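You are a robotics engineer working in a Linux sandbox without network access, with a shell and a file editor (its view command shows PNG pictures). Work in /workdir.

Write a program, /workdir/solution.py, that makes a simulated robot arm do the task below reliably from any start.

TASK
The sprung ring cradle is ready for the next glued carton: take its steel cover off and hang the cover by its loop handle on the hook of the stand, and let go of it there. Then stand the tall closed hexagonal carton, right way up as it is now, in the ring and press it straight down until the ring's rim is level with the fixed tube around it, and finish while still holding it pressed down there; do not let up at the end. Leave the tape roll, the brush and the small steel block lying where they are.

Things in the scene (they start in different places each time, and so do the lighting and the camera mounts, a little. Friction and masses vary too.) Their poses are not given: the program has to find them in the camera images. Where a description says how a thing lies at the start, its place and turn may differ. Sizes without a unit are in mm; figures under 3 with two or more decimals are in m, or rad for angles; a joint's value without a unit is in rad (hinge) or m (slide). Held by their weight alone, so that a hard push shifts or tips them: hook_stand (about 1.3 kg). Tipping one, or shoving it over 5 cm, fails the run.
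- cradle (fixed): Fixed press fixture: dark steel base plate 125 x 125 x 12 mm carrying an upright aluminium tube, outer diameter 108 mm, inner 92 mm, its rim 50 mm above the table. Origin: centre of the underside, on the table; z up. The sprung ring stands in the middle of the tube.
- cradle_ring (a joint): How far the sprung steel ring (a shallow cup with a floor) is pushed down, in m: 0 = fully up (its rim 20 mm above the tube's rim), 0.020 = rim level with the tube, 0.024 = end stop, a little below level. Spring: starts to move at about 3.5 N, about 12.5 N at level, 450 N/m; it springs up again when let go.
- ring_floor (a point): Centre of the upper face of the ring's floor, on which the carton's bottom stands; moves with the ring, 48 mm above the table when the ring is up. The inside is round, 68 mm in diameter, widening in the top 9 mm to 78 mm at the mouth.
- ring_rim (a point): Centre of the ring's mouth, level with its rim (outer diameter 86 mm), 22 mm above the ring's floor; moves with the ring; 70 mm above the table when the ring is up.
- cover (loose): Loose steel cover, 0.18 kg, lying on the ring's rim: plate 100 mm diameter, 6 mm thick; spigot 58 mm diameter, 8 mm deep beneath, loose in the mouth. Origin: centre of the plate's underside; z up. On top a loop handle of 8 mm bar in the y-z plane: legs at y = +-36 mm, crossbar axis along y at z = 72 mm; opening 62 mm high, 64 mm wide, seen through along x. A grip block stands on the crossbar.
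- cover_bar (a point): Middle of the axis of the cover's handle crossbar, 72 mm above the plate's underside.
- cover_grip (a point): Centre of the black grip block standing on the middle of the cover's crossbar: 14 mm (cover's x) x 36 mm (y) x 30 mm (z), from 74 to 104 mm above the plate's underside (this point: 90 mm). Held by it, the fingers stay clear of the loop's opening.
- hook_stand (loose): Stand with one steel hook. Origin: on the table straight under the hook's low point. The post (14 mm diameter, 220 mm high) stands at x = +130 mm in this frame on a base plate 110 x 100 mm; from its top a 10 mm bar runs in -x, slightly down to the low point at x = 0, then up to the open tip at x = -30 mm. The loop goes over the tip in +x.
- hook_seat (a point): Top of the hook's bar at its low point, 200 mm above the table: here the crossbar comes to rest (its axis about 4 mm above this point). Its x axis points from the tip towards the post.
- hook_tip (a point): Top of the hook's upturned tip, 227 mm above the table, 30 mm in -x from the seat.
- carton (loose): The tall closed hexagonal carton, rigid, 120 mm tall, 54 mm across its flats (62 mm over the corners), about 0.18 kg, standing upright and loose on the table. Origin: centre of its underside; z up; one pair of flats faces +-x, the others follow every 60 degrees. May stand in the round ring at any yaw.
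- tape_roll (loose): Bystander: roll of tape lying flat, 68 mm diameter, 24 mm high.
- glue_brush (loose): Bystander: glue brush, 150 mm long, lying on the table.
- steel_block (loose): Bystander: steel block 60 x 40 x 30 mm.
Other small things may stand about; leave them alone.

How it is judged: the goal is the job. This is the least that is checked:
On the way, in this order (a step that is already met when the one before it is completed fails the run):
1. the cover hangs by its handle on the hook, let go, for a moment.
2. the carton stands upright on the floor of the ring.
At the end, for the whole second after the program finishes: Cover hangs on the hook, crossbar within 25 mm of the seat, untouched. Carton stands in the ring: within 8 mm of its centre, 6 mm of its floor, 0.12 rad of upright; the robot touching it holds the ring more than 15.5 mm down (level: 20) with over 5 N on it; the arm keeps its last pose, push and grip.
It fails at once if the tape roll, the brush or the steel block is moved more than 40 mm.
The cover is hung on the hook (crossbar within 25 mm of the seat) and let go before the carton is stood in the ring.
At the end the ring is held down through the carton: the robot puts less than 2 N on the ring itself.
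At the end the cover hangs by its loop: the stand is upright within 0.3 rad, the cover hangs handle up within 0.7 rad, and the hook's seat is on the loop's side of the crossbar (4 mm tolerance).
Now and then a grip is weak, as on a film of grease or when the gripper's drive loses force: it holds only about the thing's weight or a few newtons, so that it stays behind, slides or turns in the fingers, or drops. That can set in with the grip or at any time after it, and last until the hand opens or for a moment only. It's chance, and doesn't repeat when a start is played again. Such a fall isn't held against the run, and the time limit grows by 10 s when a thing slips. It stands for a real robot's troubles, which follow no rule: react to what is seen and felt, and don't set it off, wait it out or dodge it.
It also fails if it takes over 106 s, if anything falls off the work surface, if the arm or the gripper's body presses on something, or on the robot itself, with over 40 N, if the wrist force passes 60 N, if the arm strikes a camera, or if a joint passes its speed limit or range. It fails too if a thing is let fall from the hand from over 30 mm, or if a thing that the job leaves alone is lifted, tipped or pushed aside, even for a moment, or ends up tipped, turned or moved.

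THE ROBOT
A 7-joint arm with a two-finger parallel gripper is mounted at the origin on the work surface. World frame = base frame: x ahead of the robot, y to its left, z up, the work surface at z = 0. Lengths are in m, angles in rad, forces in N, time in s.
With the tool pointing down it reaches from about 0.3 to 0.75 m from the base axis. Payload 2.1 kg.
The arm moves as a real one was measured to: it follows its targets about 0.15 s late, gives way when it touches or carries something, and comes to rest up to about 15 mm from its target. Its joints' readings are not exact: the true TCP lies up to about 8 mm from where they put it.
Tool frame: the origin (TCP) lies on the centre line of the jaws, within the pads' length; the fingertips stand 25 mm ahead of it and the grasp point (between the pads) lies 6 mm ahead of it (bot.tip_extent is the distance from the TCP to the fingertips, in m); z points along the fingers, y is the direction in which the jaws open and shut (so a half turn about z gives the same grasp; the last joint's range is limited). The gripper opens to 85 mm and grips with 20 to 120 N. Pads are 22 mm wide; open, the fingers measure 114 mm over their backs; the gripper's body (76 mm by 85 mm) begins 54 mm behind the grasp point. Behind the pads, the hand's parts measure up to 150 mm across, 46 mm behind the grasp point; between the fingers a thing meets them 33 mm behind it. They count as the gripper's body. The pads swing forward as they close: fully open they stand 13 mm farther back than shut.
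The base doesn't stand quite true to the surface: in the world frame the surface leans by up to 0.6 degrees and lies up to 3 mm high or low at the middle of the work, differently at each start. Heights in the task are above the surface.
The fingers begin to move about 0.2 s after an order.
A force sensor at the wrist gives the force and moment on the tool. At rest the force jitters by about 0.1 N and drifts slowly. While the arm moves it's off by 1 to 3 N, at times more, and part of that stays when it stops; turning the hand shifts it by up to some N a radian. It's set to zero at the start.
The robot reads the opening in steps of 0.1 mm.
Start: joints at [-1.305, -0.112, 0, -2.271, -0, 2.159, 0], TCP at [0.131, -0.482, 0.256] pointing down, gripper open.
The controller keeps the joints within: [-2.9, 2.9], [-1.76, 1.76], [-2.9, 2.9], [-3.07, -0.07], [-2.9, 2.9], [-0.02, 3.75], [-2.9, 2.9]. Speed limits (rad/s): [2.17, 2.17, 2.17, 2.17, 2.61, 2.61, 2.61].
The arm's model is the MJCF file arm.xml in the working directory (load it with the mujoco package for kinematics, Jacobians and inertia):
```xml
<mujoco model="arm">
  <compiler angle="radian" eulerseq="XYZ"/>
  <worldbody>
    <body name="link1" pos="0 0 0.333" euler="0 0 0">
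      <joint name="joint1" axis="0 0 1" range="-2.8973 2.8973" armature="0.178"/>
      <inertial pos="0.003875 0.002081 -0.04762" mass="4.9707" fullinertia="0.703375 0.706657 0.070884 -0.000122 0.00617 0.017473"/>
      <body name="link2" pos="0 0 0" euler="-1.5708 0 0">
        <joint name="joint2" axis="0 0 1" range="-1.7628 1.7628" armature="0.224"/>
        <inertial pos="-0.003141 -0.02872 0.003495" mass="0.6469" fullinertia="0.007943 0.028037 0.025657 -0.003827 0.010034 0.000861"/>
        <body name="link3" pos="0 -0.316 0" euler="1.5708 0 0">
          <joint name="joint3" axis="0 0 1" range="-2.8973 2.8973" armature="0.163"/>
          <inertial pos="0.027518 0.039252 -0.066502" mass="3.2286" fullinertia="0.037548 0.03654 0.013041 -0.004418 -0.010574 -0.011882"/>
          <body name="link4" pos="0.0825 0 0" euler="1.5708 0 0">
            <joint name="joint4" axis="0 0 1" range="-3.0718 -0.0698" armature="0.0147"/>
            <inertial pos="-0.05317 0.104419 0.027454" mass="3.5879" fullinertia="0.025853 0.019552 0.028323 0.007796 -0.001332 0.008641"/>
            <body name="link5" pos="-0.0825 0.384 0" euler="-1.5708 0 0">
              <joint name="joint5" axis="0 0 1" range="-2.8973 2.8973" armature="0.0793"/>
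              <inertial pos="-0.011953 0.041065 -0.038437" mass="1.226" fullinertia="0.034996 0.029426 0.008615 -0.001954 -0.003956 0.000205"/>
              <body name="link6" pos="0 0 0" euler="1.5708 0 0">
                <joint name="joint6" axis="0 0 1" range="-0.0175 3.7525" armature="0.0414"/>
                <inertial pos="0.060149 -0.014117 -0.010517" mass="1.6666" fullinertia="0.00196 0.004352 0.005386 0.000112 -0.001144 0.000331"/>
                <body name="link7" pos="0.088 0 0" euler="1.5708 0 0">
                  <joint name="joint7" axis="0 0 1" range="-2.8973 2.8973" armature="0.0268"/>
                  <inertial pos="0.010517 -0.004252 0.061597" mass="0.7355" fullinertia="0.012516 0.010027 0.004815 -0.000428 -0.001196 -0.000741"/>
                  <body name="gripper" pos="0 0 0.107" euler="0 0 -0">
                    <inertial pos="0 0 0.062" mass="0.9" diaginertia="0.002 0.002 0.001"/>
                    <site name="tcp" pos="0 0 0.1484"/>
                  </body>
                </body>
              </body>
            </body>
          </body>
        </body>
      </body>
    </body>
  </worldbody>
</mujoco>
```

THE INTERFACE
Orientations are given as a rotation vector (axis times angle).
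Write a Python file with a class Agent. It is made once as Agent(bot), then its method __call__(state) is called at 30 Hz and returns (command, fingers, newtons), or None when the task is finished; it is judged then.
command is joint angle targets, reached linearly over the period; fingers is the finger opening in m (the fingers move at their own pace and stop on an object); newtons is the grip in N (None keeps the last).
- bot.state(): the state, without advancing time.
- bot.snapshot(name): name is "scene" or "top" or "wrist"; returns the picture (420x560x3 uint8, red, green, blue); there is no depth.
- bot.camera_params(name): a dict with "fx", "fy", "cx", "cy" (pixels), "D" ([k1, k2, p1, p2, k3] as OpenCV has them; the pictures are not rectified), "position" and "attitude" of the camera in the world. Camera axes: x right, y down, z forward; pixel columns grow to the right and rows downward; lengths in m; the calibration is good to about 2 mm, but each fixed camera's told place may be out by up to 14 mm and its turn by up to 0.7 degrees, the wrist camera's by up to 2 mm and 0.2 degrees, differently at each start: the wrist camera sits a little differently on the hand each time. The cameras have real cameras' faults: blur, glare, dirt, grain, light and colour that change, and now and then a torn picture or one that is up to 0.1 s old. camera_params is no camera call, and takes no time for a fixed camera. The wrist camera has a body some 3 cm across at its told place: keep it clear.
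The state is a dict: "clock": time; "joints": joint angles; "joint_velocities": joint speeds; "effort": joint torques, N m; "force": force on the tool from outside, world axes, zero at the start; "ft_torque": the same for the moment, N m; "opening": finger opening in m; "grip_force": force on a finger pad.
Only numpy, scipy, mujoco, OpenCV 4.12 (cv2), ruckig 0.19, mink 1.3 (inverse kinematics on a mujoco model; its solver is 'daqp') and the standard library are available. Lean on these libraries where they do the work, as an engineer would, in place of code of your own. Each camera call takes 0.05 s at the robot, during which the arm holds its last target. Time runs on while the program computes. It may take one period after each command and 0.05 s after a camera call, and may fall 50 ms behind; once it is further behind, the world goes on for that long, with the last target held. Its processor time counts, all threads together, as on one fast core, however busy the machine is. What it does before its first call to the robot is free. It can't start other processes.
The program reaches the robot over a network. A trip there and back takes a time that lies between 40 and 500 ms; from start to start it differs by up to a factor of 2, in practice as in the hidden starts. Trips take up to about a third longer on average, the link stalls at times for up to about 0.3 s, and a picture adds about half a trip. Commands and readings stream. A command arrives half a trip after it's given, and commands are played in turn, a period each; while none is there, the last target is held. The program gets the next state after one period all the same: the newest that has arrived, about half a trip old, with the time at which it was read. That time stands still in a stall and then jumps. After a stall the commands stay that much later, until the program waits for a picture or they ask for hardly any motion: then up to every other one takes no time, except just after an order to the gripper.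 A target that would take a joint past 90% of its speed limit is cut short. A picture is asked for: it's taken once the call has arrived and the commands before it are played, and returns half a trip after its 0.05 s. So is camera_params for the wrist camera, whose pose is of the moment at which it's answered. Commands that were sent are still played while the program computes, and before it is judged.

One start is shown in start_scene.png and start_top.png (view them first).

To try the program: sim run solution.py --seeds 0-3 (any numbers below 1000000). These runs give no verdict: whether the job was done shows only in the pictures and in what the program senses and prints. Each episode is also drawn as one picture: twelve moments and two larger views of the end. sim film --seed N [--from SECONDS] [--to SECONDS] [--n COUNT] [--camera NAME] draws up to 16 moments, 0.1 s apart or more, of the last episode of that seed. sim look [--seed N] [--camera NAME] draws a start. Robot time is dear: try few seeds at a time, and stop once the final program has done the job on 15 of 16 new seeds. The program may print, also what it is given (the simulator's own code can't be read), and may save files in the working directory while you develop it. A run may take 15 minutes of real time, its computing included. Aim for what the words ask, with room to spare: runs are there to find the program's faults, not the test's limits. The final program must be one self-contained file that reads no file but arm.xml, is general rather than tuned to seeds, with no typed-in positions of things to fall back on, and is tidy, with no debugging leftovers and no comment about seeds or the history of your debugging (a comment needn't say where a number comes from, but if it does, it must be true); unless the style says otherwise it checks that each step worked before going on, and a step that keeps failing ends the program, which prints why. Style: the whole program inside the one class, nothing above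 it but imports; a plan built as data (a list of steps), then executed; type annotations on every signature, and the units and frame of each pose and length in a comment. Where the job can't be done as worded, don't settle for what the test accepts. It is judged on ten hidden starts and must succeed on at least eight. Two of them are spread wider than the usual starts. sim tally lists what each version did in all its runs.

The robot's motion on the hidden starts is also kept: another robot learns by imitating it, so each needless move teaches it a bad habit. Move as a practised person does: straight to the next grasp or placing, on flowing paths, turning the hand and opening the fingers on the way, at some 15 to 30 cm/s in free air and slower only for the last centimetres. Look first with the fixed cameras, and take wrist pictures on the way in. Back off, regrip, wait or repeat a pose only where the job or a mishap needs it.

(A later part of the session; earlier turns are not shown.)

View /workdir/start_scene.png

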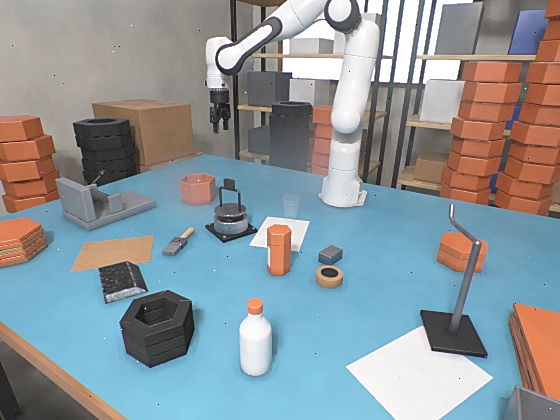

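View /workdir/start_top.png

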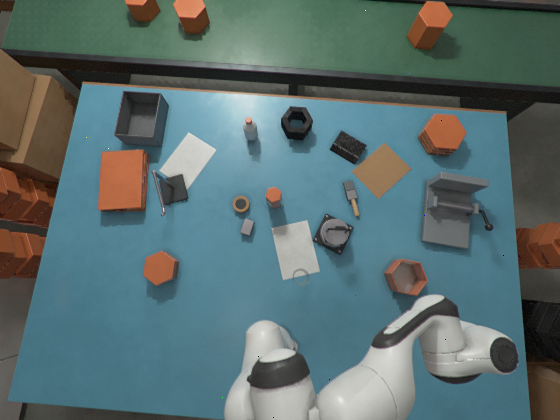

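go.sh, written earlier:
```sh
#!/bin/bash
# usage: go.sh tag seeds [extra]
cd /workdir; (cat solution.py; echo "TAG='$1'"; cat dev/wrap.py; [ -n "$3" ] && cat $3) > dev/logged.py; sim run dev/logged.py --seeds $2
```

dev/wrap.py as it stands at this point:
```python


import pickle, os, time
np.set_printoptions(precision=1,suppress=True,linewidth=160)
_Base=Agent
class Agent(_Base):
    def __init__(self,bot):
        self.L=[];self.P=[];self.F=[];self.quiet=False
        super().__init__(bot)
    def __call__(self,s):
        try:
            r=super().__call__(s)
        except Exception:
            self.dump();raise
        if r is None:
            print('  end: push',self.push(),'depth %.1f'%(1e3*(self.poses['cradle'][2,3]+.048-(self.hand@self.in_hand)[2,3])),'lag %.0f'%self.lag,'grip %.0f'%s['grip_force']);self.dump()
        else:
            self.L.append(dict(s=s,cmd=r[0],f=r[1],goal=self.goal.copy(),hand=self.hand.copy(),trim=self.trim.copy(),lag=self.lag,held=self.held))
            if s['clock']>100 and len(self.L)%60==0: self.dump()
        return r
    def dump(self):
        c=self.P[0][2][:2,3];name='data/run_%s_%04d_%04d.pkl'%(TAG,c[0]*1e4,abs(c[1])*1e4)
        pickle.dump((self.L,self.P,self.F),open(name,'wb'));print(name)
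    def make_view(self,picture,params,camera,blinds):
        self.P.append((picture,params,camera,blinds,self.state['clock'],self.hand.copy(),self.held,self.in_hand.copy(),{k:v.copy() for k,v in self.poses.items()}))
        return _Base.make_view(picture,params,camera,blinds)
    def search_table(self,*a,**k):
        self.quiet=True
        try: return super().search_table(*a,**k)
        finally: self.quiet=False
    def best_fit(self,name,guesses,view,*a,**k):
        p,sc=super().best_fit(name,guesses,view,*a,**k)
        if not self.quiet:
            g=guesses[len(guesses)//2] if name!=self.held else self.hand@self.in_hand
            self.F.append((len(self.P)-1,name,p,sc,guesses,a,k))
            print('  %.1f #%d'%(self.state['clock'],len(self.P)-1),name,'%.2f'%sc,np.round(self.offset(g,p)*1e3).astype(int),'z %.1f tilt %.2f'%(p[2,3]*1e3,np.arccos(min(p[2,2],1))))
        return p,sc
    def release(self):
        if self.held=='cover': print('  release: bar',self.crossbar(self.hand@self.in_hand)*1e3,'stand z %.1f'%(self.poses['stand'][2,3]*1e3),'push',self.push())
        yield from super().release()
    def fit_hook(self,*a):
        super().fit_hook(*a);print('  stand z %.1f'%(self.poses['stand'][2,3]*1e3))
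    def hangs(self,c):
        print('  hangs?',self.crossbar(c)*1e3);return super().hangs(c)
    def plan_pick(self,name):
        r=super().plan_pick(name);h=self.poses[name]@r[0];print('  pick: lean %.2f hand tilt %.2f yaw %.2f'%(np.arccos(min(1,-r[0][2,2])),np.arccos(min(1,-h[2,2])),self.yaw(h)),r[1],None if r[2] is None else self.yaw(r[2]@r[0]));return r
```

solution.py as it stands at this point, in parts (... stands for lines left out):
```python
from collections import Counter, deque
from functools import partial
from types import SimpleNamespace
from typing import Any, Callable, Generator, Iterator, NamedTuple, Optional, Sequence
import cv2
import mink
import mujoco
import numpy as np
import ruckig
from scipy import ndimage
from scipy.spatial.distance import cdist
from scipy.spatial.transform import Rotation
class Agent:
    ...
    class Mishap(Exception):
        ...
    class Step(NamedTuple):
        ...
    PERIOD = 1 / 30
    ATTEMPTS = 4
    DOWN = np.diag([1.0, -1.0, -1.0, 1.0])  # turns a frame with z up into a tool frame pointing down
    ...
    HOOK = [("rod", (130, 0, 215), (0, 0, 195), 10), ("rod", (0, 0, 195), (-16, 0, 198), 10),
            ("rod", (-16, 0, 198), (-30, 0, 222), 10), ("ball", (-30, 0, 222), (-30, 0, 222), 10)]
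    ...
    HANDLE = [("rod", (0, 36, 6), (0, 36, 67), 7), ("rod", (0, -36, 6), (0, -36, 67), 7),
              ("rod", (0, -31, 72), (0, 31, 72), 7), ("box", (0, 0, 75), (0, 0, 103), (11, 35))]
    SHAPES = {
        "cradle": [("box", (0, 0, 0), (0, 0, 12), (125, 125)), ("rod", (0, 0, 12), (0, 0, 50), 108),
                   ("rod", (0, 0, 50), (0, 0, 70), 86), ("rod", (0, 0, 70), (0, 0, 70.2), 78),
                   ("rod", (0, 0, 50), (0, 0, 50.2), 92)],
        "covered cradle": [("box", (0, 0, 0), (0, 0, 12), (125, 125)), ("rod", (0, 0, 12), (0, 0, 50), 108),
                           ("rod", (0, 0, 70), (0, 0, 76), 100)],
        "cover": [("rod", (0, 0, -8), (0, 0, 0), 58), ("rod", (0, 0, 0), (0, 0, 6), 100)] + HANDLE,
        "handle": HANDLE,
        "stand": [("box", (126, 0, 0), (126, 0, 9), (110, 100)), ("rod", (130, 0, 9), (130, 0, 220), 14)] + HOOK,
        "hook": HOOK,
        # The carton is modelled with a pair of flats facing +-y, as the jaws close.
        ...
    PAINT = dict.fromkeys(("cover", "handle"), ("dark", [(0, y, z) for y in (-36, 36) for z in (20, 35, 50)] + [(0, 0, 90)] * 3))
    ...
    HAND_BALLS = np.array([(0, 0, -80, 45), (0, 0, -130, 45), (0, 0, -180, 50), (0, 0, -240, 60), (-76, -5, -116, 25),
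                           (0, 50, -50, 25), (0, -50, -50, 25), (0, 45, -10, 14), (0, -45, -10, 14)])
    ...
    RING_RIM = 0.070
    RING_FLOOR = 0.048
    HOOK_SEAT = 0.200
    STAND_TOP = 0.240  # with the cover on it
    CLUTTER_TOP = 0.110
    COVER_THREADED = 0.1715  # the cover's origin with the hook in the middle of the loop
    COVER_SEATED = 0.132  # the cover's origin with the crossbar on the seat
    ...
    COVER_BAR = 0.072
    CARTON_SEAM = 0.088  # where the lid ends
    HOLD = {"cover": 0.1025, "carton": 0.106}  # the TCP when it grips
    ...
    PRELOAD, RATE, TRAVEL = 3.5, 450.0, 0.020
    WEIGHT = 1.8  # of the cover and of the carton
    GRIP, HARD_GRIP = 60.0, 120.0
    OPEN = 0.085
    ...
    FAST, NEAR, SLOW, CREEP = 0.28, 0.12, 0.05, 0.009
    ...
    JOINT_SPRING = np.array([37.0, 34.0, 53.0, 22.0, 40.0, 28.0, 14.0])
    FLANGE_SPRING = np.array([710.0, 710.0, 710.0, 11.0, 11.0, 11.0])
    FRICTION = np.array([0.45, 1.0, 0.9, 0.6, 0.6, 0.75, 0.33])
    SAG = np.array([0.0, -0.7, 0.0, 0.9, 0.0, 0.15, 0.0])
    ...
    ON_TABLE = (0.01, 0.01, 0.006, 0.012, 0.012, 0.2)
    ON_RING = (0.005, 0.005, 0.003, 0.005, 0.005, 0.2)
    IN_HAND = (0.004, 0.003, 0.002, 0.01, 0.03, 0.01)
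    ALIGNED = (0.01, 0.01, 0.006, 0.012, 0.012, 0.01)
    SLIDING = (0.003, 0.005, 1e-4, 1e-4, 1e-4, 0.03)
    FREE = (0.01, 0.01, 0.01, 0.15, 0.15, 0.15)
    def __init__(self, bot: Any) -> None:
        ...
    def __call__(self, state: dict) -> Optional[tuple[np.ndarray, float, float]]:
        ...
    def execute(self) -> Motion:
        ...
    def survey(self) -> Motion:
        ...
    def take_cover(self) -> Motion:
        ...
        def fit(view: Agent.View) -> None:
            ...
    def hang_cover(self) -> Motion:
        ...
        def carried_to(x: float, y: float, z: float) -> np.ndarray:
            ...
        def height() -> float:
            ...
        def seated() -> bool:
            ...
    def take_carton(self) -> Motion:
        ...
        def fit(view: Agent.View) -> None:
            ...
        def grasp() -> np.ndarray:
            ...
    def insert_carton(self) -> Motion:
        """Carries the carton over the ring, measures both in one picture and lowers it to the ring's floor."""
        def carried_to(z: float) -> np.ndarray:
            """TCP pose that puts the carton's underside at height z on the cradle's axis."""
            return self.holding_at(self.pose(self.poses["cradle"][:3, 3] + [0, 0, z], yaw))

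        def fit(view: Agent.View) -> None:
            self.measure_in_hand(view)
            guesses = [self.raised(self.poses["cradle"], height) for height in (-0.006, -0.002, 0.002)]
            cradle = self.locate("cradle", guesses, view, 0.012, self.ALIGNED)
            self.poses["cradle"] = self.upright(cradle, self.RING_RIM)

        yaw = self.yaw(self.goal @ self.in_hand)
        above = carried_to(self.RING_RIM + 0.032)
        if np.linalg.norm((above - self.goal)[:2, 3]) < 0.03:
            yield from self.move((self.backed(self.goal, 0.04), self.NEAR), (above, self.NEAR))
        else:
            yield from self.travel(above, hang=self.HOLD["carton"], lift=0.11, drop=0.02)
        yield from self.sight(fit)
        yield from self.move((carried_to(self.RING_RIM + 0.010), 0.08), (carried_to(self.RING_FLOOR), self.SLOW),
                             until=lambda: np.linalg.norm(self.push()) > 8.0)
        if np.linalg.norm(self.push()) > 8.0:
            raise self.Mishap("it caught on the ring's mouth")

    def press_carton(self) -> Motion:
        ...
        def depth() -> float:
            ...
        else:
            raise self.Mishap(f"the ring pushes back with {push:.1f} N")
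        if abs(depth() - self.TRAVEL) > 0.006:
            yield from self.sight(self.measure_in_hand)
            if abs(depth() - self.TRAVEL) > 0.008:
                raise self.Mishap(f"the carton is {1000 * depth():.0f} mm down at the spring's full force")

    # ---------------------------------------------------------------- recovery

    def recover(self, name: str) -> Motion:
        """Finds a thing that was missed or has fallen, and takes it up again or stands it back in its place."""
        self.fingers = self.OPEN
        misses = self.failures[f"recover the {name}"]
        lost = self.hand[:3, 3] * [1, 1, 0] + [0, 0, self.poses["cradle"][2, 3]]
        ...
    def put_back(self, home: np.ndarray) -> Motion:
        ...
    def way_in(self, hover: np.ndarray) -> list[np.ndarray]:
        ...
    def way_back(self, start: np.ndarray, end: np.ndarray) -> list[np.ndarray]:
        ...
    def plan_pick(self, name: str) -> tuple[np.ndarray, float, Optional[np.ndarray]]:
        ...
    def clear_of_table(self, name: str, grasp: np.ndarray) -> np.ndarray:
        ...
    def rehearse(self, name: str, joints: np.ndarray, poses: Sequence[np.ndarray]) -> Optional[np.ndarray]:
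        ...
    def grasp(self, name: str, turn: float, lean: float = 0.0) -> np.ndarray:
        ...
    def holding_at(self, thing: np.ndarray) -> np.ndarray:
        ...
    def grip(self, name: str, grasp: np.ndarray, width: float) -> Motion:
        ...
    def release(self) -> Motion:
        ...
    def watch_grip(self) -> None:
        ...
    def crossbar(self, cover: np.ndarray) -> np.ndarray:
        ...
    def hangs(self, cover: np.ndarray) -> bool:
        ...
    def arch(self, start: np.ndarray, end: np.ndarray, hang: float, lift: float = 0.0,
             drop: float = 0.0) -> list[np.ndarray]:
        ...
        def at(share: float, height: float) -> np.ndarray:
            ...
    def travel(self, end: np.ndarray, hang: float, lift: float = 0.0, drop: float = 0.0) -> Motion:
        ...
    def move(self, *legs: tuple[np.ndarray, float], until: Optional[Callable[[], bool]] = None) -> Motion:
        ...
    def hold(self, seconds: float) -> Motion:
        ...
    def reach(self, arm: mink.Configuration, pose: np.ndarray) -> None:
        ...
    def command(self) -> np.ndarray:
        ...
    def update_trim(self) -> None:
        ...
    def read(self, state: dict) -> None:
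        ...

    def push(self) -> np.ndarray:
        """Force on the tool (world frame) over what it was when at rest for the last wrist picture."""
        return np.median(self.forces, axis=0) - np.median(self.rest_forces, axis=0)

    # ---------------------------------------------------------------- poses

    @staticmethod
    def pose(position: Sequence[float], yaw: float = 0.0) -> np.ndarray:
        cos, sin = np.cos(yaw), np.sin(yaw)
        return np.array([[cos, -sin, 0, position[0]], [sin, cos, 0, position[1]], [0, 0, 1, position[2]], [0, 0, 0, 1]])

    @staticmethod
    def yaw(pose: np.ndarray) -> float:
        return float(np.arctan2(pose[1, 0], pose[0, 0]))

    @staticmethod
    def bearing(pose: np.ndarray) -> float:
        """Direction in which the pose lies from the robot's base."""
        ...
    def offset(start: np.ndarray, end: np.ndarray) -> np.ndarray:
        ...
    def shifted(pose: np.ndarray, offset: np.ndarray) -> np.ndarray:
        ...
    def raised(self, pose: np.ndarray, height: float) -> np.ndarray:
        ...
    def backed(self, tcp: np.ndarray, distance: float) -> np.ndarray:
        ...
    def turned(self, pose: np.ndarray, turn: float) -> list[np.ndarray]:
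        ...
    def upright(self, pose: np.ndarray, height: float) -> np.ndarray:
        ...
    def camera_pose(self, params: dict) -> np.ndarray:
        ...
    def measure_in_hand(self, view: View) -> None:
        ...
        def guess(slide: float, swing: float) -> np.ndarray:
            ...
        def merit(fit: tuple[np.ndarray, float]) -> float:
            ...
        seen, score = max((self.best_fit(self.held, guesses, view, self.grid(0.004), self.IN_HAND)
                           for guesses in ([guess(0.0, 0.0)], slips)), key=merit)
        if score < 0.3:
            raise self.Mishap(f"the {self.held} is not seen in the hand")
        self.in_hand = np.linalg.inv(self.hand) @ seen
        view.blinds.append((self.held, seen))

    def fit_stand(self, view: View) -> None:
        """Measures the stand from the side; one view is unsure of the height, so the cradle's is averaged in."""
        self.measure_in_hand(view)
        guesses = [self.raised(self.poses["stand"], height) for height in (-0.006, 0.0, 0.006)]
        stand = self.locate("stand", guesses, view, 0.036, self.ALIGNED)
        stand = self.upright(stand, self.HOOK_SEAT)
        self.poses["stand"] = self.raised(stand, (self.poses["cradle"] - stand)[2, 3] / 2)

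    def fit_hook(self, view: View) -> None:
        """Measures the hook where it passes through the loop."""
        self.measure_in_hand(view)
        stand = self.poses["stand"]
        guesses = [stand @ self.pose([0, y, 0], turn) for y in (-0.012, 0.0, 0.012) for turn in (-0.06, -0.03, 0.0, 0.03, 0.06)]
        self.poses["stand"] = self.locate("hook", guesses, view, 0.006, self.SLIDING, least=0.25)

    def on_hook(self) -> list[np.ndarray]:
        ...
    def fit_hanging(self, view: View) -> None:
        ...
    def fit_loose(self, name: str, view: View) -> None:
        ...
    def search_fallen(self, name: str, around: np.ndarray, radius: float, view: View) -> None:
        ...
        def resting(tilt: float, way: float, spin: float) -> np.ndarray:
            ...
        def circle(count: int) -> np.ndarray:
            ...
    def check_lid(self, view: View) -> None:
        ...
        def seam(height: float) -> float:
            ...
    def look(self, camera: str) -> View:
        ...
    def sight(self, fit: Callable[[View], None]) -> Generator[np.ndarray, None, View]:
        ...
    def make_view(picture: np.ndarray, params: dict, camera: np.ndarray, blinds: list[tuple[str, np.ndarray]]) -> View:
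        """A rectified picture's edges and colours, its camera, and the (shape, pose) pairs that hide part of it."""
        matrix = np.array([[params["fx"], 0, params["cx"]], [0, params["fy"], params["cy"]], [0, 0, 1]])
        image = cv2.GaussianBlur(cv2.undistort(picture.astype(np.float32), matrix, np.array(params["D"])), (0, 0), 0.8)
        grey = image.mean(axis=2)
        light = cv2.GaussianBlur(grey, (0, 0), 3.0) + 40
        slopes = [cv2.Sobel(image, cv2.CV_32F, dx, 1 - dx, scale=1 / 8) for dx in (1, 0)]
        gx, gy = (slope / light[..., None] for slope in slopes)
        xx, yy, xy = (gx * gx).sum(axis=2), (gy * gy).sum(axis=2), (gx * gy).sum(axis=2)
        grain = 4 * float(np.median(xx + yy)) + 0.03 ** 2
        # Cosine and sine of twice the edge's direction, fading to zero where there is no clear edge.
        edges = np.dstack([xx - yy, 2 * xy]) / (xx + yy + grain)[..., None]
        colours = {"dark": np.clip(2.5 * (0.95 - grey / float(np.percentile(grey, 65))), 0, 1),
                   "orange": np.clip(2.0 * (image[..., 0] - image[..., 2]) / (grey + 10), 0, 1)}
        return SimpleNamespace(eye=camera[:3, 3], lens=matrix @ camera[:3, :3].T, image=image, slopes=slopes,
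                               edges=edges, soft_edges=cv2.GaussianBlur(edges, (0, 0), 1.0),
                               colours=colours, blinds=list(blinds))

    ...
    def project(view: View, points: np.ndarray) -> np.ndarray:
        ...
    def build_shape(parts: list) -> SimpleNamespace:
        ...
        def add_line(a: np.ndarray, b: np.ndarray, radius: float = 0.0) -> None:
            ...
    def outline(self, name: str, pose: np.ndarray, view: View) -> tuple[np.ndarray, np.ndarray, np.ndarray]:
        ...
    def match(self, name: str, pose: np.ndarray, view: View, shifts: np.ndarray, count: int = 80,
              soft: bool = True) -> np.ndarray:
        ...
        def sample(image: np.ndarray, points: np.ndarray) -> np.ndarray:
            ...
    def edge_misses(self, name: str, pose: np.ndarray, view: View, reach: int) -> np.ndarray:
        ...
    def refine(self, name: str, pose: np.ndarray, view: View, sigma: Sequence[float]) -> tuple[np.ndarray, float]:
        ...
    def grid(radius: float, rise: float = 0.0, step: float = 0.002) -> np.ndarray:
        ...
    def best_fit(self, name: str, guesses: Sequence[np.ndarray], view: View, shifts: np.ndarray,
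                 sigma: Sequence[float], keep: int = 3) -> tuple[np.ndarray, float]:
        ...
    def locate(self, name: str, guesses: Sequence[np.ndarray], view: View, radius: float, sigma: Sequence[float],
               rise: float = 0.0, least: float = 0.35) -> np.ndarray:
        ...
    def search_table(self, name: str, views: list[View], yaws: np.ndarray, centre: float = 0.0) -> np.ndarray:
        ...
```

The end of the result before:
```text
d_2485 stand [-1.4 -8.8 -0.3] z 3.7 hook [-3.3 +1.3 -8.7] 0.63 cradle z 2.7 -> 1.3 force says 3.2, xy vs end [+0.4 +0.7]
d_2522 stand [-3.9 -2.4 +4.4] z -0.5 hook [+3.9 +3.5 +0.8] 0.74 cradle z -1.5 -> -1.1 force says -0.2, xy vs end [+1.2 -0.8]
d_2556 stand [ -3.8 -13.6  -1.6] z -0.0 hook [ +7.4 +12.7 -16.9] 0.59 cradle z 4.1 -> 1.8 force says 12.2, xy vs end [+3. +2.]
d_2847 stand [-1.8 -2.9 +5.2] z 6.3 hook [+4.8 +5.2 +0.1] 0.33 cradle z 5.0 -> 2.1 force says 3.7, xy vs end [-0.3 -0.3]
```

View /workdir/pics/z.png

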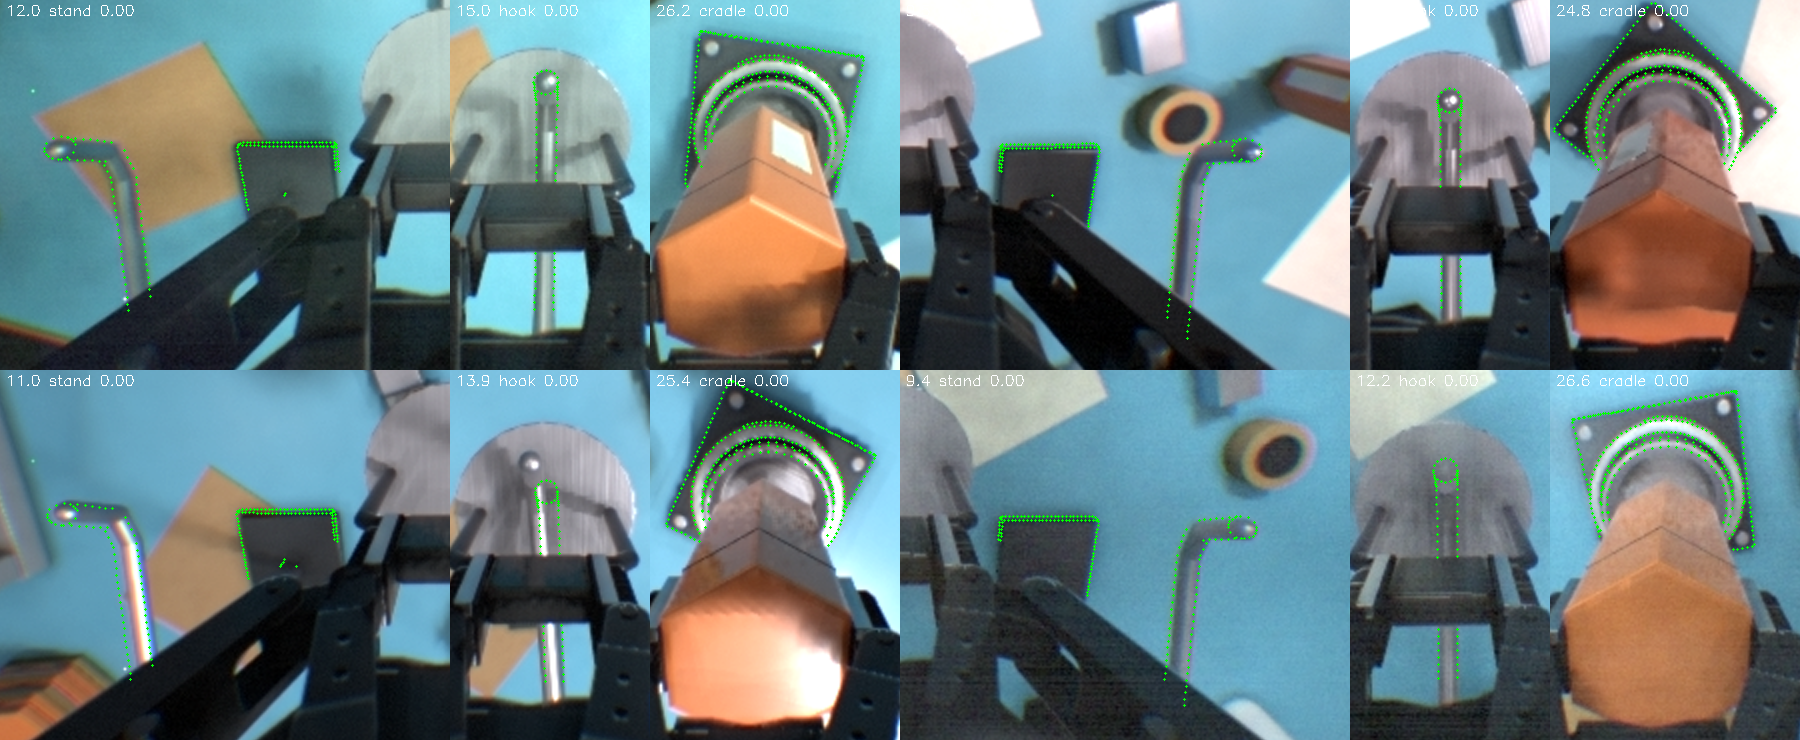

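```bash
cd /workdir; python - <<'E'
exec(open('dev/ed.py').read())
rep('''    def fit_stand(self, view: View) -> None:''','''    def without_highlights(self, view: View) -> View:
        """The view with thin bright streaks taken out, whose edges would pass for those of the hook's bar."""
        dulled = cv2.morphologyEx(view.image, cv2.MORPH_OPEN, cv2.getStructuringElement(cv2.MORPH_ELLIPSE, (7, 7)))
        return SimpleNamespace(**{**vars(view), **self.features(dulled)})

    def fit_stand(self, view: View) -> None:''')
rep('self.locate("stand", guesses, view,','self.locate("stand", guesses, self.without_highlights(view),')
rep('self.locate("hook", guesses, view,','self.locate("hook", guesses, self.without_highlights(view),')
between('    @staticmethod\n    def make_view','        grey = image.mean','''    def make_view(self, picture: np.ndarray, params: dict, camera: np.ndarray,
                  blinds: list[tuple[str, np.ndarray]]) -> View:
        """A rectified picture's features, its camera, and the (shape, pose) pairs that hide part of it."""
        matrix = np.array([[params["fx"], 0, params["cx"]], [0, params["fy"], params["cy"]], [0, 0, 1]])
        image = cv2.GaussianBlur(cv2.undistort(picture.astype(np.float32), matrix, np.array(params["D"])), (0, 0), 0.8)
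        return SimpleNamespace(eye=camera[:3, 3], lens=matrix @ camera[:3, :3].T, blinds=list(blinds),
                               **self.features(image))

    @staticmethod
    def features(image: np.ndarray) -> dict[str, Any]:
        """An image's slopes, edges and colours."""
''')
between('        return SimpleNamespace(eye=camera[:3, 3], lens=matrix @ camera[:3, :3].T, image=image','    @staticmethod\n    def project','''        return {"image": image, "slopes": slopes, "edges": edges, "soft_edges": cv2.GaussianBlur(edges, (0, 0), 1.0),
                "colours": colours}

''')
between('''        yield from self.move((carried_to(self.RING_RIM + 0.010)''','    # ---------------------------------------------------------------- recovery','''        yield from self.move((carried_to(self.RING_RIM + 0.012), 0.08), (carried_to(self.RING_FLOOR), 0.04),
                             until=lambda: np.linalg.norm(self.push()) > 16.0)
        if np.linalg.norm(self.push()) > 16.0:
            raise self.Mishap("it struck the cradle")

    def press_carton(self) -> Motion:
        """Presses until the spring's force says that the ring is level, and checks that against the depth.

        A carton that loads the spring too early sits on the ring's mouth, and is eased the way the mouth pushes it.
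        One that loads it too late is sliding up between the pads, and is followed until it takes the load.
        """
        # Heights of the TCP: where the ring should be level, and the lowest that a sliding carton explains.
        expected = level = self.goal[2, 3] - self.TRAVEL
        lowest = self.poses["cradle"][2, 3] + self.RING_FLOOR - self.TRAVEL + self.HOLD["carton"] - 0.022
        full, steady, caught = self.PRELOAD + self.RATE * self.TRAVEL, 0, 0
        for _ in range(round(10.0 / self.PERIOD)):
            push = self.push()
            felt = self.hand[2, 3] - (full - push[2]) / self.RATE  # where the spring's force puts the level
            if push[2] > self.PRELOAD + 1.0 and felt > expected + 0.0065:
                caught += 1
                if caught * self.PERIOD > 2.0:
                    raise self.Mishap("it is caught on the ring's mouth")
                sideways = push[:2] / max(np.linalg.norm(push[:2]), 1.0) * 0.004 * self.PERIOD
                self.goal = self.pose([*sideways, 0.0]) @ self.goal
                steady = 0
            else:
                if push[2] > self.PRELOAD + 1.0:
                    level = felt - np.clip((felt - expected) / 2, 0.0, 0.0015)
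                elif self.hand[2, 3] < level + self.TRAVEL / 2:
                    level = self.hand[2, 3] - self.TRAVEL / 2
                to_go = max(self.goal[2, 3] - max(level, lowest), 0.0)
                self.goal = self.raised(self.goal, -min(to_go, 0.025 * self.PERIOD))
                self.load = max(full - self.RATE * to_go, 0.0) - self.WEIGHT
                steady = steady + 1 if push[2] > full - 0.5 and self.hand[2, 3] < level + 0.001 else 0
                if steady == 8:
                    return
            yield self.command()
        raise self.Mishap(f"the ring pushes back with only {push[2]:.1f} N")

''')
save()
E
sed -i 's/return _Base.make_view(picture/return super().make_view(picture/' dev/wrap.py; python dev/t12.py d;python dev/t12.py c | cut -c1-200;python dev/t12.py d >/dev/null
```

View /workdir/pics/z.png

```text
d_2485 stand [-1.1 -8.8 -0.1] z 3.6 hook [ -3.6  +1.6 -11.8] 0.62 cradle z 2.7 -> 1.3 force says 3.2, xy vs end [+0.4 +0.7]
d_2522 stand [-3.9 -2.6 +3.2] z -0.4 hook [+3.7 +3.7 +2.2] 0.74 cradle z -1.5 -> -1.1 force says -0.2, xy vs end [+1.2 -0.8]
d_2556 stand [ -3.9 -12.4  +2.1] z 0.5 hook [ +1.1  +8.7 +19.9] 0.42 cradle z 4.1 -> 1.8 force says 12.2, xy vs end [+3. +2.]
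d_2847 stand [-1.6 -2.7 +4.7] z 6.2 hook [+9.5 +5.2 -3.9] 0.42 cradle z 5.0 -> 2.1 force says 3.7, xy vs end [-0.3 -0.3]
c_2481 stand [-0.3 +0.7 +5.5] z 2.7 hook [-0.8 +1.6 +1. ] 0.63 cradle z 3.5 -> 3.2 force says -0.7, xy vs end [+0.1 -1.8]
c_2485 stand [-1.4 -9.3 +0.2] z 3.8 hook [+0.  +5.9 +2.3] 0.39 hook [+10.7  +3.7 -58.5] 0.37 cradle z 2.9 -> 1.3 force says 3.5, xy vs end [+0.5 +1.2]
c_2541 stand [+5.9 +6.1 +2.7] z 3.1 hook [ +4.1  -0.1 -32.4] 0.73 cradle z 2.3 -> -0.5 force says 1.1, xy vs end [+0.2 -0.5]
c_2556 stand [-7.2 -4.1 -1.9] z 4.8 hook [ +0.3  -0.1 +22.7] 0.54 cradle z 4.1 -> 1.6 force says 24.5, xy vs end [+26.5 +19. ]
```

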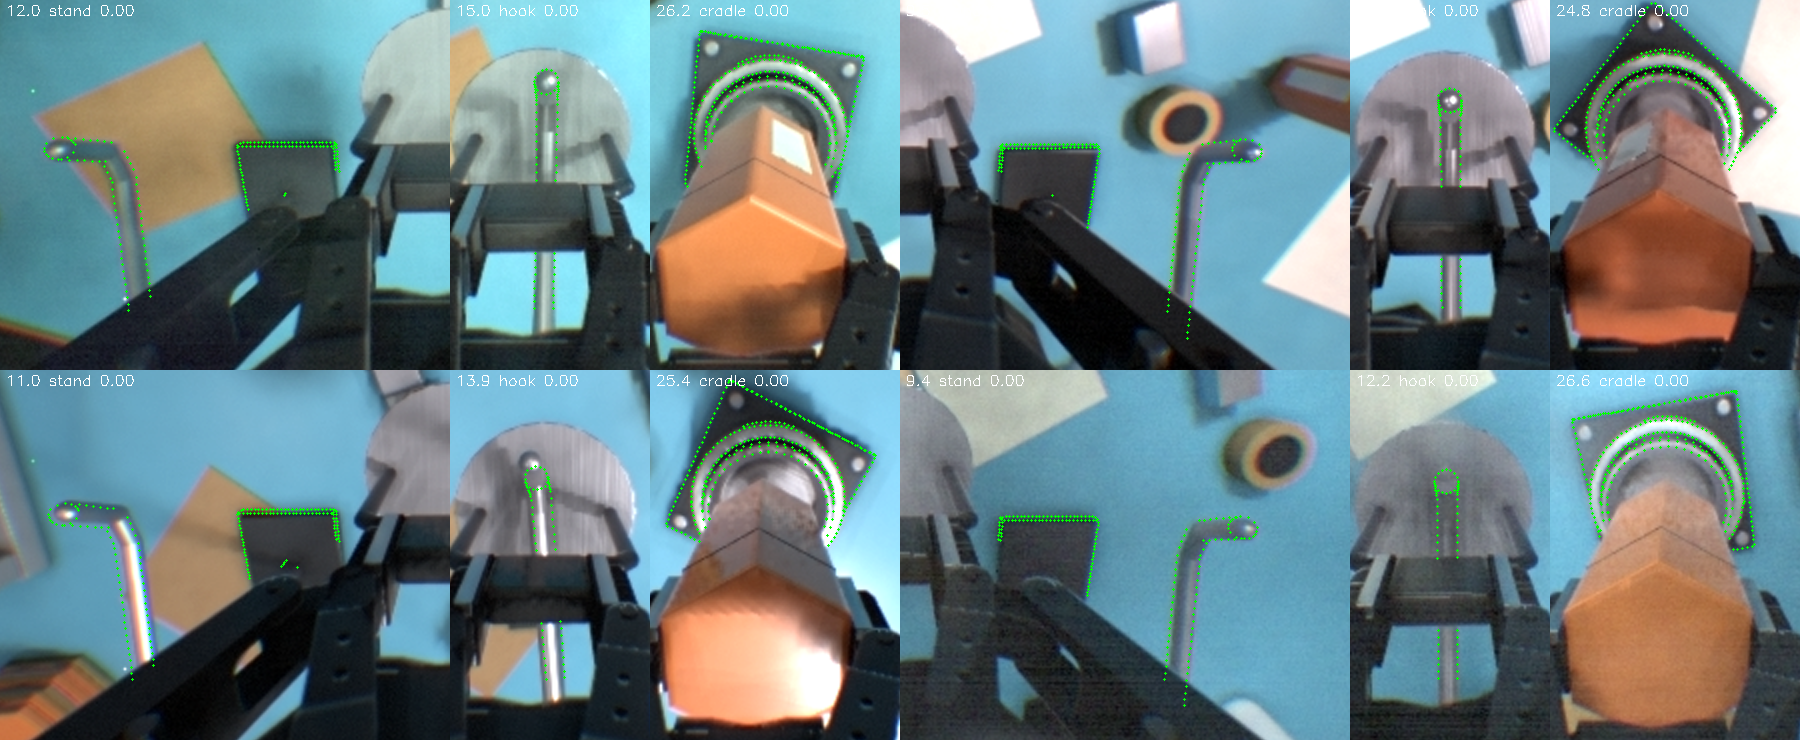

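```bash
cd /workdir; cat > dev/inj.py <<'E'

_Logged=Agent
class Agent(_Logged):
    """dev only: fault injection"""
    def __init__(self,bot):
        super().__init__(bot);self.todo=dict(FAULTS);self.opening=0
    def __call__(self,s):
        r=super().__call__(s)
        if r is None: return r
        f=self.todo.get('drop '+str(self.held))
        if f and f(self): del self.todo['drop '+self.held];self.opening=8;print('  INJECT drop',self.held,round(s['clock'],1))
        if self.opening: self.opening-=1;return r[0],self.held_width+.012,r[2]
        return r
    def fit_hook(self,v):
        super().fit_hook(v)
        if 'askew' in self.todo: self.poses['stand']=self.poses['stand']@self.pose([0,self.todo.pop('askew'),0]);print('  INJECT askew')
    def locate(self,name,*a,**k):
        p=super().locate(name,*a,**k)
        if name=='cradle' and 'offset' in self.todo: p=self.pose(self.todo.pop('offset'))@p;print('  INJECT offset')
        return p
def far(a,n,d): return np.linalg.norm((a.goal-a.poses[n])[:2,3])>d
E
mk(){ (echo "FAULTS=$2"; cat dev/inj.py) > dev/f_$1.py; }
mk A "{'drop cover':lambda a:far(a,'cover',.15),'drop carton':lambda a:far(a,'carton',.12)}"
mk B "{'drop cover':lambda a:abs(a.crossbar(a.goal@a.in_hand)[1])<.01 and a.crossbar(a.goal@a.in_hand)[0]>-.085,'offset':[.004,-.004,0]}"
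mk C "{'askew':.010,'drop carton':lambda a:not far(a,'cradle',.004)}"
dev/go.sh iA 0 dev/f_A.py; dev/go.sh iB 2 dev/f_B.py; dev/go.sh iC 1 dev/f_C.py
```

```text
seed 0: ran (35.73 s, 7.0 s of it while the program computed)
  peaks (forces smoothed over 0.04 s; joint_speed as a share of its limit): {'wrist_N': 3.36, 'joint_speed': 0.47}
  printed:
      0.0 #1 cover 0.59 [-11  -8   0   0   0 644] z 70.1 tilt 0.00
      5.5 #2 covered cradle 0.64 [ 9 -4  0 -6 -5 11] z 0.0 tilt 0.01
      5.5 #2 handle 0.71 [ 1  1  3 -3  2  8] z 73.0 tilt 0.00
      INJECT drop cover 8.6
    9.6 s: could not hang the cover: the cover slipped out of the fingers
      11.5 #3 cover 0.55 [  -46   -51    33 -1792  -477  1616] z 52.0 tilt 1.98
      11.5 #3 cover 0.36 [    8     5    -4   -18   -47 -1222] z 66.3 tilt 0.05
      hangs? [ -61.4 -469.5 -180.7]
    11.5 s: could not recover the cover: the hand cannot get at it as it lies
      13.5 #4 cover 0.56 [  -86   -43    32 -1795  -479  1618] z 51.8 tilt 1.98
      13.5 #4 cover 0.41 [   3   24    5  -29   52 -805] z 75.2 tilt 0.06
      hangs? [ -61.8 -471.2 -181. ]
    13.5 s: could not recover the cover: the hand cannot get at it as it lies
      15.8 #5 cover 0.55 [ -62 -281    6  686  340 1269] z 25.3 tilt 0.43
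      15.8 #5 cover 0.42 [   6   -2   -8  -91   35 -973] z 62.3 tilt 0.09
      hangs? [ 156.8 -678.6 -113.2]
      pick: lean 0.00 hand tilt 0.43 yaw -0.99 0.036 None
      20.2 #6 cover 0.34 [   3   18   16  147  -22 -114] z 41.0 tilt 0.43
    22.8 s: could not recover the cover: the fingers closed to 0 mm with 0 N
      25.3 #7 cover 0.43 [334 353  -2  50 -56  -7] z 17.9 tilt 0.32
      25.3 #7 cover 0.21 [ -3  -4  10 -22 -46 -38] z 80.0 tilt 0.05
      hangs? [ 408.1 -236.2 -117.8]
      pick: lean 0.87 hand tilt 0.55 yaw 0.78 0.036 -0.13903610445819858
      31.3 #8 cover 0.32 [ 25  25  -1   4 -19  -6] z 16.6 tilt 0.31
    34.1 s: could not recover the cover: the fingers closed to 0 mm with 0 N
    Giving up: 'recover the cover' failed 4 times.
      end: push [ 0.1 -0.  -0.1] depth 15.8 lag 20 grip 0
    data/run_iA_2655_0124.pkl
seed 0 drawn, picture: /workdir/pics/film_25_0.png
1 run
seed 2: ran (26.68 s, 6.97 s of it while the program computed)
  peaks (forces smoothed over 0.04 s; joint_speed as a share of its limit): {'wrist_N': 3.89, 'joint_speed': 0.5}
  printed:
      0.0 #1 cover 0.65 [ 3 10 -2  0  0 72] z 68.3 tilt 0.00
      6.6 #2 covered cradle 0.72 [ -1 -15   2  -6  -8   8] z 2.3 tilt 0.01
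      6.6 #2 handle 0.65 [-1  1 -1 -1  1 43] z 71.2 tilt 0.00
      11.2 #3 cover 0.72 [-1  0  0 -1 -1  0] z 176.6 tilt 0.02
      11.2 #3 cover 0.75 [-2  0 -5 21 30  0] z 171.0 tilt 0.05
      11.2 #3 stand 0.70 [ 6  8  2 10 -4 -1] z 4.2 tilt 0.01
      INJECT drop cover 12.6
    13.5 s: could not hang the cover: the cover slipped out of the fingers
      16.0 #4 cover 0.55 [   -3   -74    29 -1694 -1281  2081] z 51.1 tilt 1.98
      16.0 #4 cover 0.22 [ -2   6  -9 -40 -10  70] z 63.5 tilt 0.04
      hangs? [   4.7 -129.8 -185.1]
    16.0 s: could not recover the cover: the hand cannot get at it as it lies
      17.9 #5 cover 0.57 [  -39   -94    29 -1697 -1273  2095] z 50.8 tilt 1.98
      17.9 #5 cover 0.34 [ -11   22   -2    9  -94 -887] z 70.5 tilt 0.09
      hangs? [   4.  -130.7 -184.9]
    17.9 s: could not recover the cover: the hand cannot get at it as it lies
      20.2 #6 cover 0.56 [  -73  -115    29 -1687 -1280  2095] z 50.5 tilt 1.97
      20.2 #6 cover 0.35 [  -3    7   -3   41  -37 -389] z 69.2 tilt 0.05
      hangs? [   4.8 -130.3 -185.1]
    20.2 s: could not recover the cover: the hand cannot get at it as it lies
      23.0 #7 cover 0.48 [  41 -381   -2   30   -1  808] z 20.0 tilt 0.37
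      23.0 #7 cover 0.38 [  -9   20    1   46  -20 -850] z 73.2 tilt 0.05
      hangs? [ 280.7 -149.7 -120.2]
    23.0 s: could not recover the cover: the hand cannot get at it as it lies
    Giving up: 'recover the cover' failed 4 times.
      end: push [0. 0. 0.] depth -277.3 lag 18 grip 0
    data/run_iB_2541_0123.pkl
seed 2 drawn, picture: /workdir/pics/film_26_2.png
1 run
seed 1: ran (57.38 s, 4.19 s of it while the program computed)
  peaks (forces smoothed over 0.04 s; joint_speed as a share of its limit): {'wrist_N': 11.2, 'joint_speed': 0.51}
  printed:
      0.0 #1 cover 0.76 [  20   -8   -2    0    0 -477] z 68.1 tilt 0.00
      7.3 #2 covered cradle 0.70 [  9 -15   2  -7  -2   3] z 2.4 tilt 0.01
      7.3 #2 handle 0.68 [ 0  1 -2 -2  0 45] z 70.6 tilt 0.00
      12.2 #3 cover 0.63 [-3 -4  0 -3  5  1] z 175.9 tilt 0.01
      12.2 #3 cover 0.63 [-3 -4  0 -3  5  1] z 175.9 tilt 0.01
      12.2 #3 stand 0.66 [  0 -13   0 -14   5   1] z 2.4 tilt 0.01
      15.1 #4 cover 0.70 [ 0  0  0 -3 -2  3] z 174.7 tilt 0.01
      15.1 #4 cover 0.70 [ 0  0  0 -3 -2  3] z 174.7 tilt 0.01
      15.1 #4 hook 0.59 [ -6   1   0   0   0 -12] z 2.4 tilt 0.00
      stand z 2.4
      INJECT askew
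      release: bar [ 4.8 -2.  -0. ] stand z 3.1 push [-0.7  0.1  1.8]
      18.7 #5 cover 0.66 [   4  -10   -8 -392 -156   27] z 127.1 tilt 0.42
      hangs? [ -0.2  18.5 -14.3]
    18.7 s: could not hang the cover: it hangs askew or off the seat
      20.8 #6 cover 0.34 [ 112   39  -16  422 -176  862] z 6.3 tilt 0.05
      20.8 #6 cover 0.72 [   33  -564    54  -284  -475 -1244] z 126.4 tilt 0.52
      hangs? [ -3.3  17.9 -18.2]
      pick: lean 0.00 hand tilt 0.52 yaw 0.42 0.036 None
      23.7 #7 cover 0.56 [ 7  4  6 24  0 -9] z 132.2 tilt 0.50
      27.1 #8 cover 0.70 [-3 -2 -1  0  4 -2] z 174.1 tilt 0.01
      27.1 #8 cover 0.71 [ -3  -2  -6 -14  34  -1] z 169.3 tilt 0.04
      27.1 #8 hook 0.59 [  6 -13   0   0   0  34] z 3.1 tilt 0.00
      stand z 3.1
      release: bar [ 4.3 -0.  -0. ] stand z 4.6 push [-0.3  0.6  1.6]
      30.9 #9 cover 0.62 [ 4  0 -2 -8  8  9] z 134.8 tilt 0.01
      hangs? [ 4.  -1.1 -1.8]
      33.5 #10 carton 0.84 [ -7  -6   0 -11  -3  -3] z 2.2 tilt 0.01
      INJECT drop carton 37.1
    38.2 s: could not stand the carton in the ring: the carton slipped out of the fingers
      40.2 #11 carton 0.43 [ -27   -7   -8 -743 -108 2794] z 7.3 tilt 0.02
      40.2 #11 carton 0.89 [   0   -2   -4   84 -250  680] z 52.3 tilt 0.01
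      pick: lean 0.00 hand tilt 0.01 yaw 0.52 0.054 None
      42.6 #12 carton 0.85 [  1   1  -2 -14  -6  20] z 50.0 tilt 0.02
    45.3 s: could not stand the carton in the ring: the carton slipped out of the fingers
      47.3 #13 carton 0.40 [ -30   -8   -8 -728 -115 2773] z 7.4 tilt 0.02
      47.3 #13 carton 0.90 [   0   -1   -4   91 -251  689] z 52.1 tilt 0.01
      pick: lean 0.00 hand tilt 0.01 yaw 0.53 0.054 None
      49.7 #14 carton 0.84 [  1   0  -2 -19  -6  17] z 50.0 tilt 0.02
      53.0 #15 carton 0.78 [ -2  -3   0 -11  18   2] z 105.9 tilt 0.03
      53.0 #15 carton 0.78 [ -2  -3   0 -11  18   2] z 105.9 tilt 0.03
      53.0 #15 cradle 0.83 [ -1   0   0 -12  -2   3] z 0.7 tilt 0.01
    Done: the cover hangs on the hook and the carton holds the ring down.
      end: push [-0.5 -0.7 13. ] depth 20.6 lag 13 grip 66
    data/run_iC_2485_0088.pkl
seed 1 drawn, picture: /workdir/pics/film_27_1.png
1 run
```

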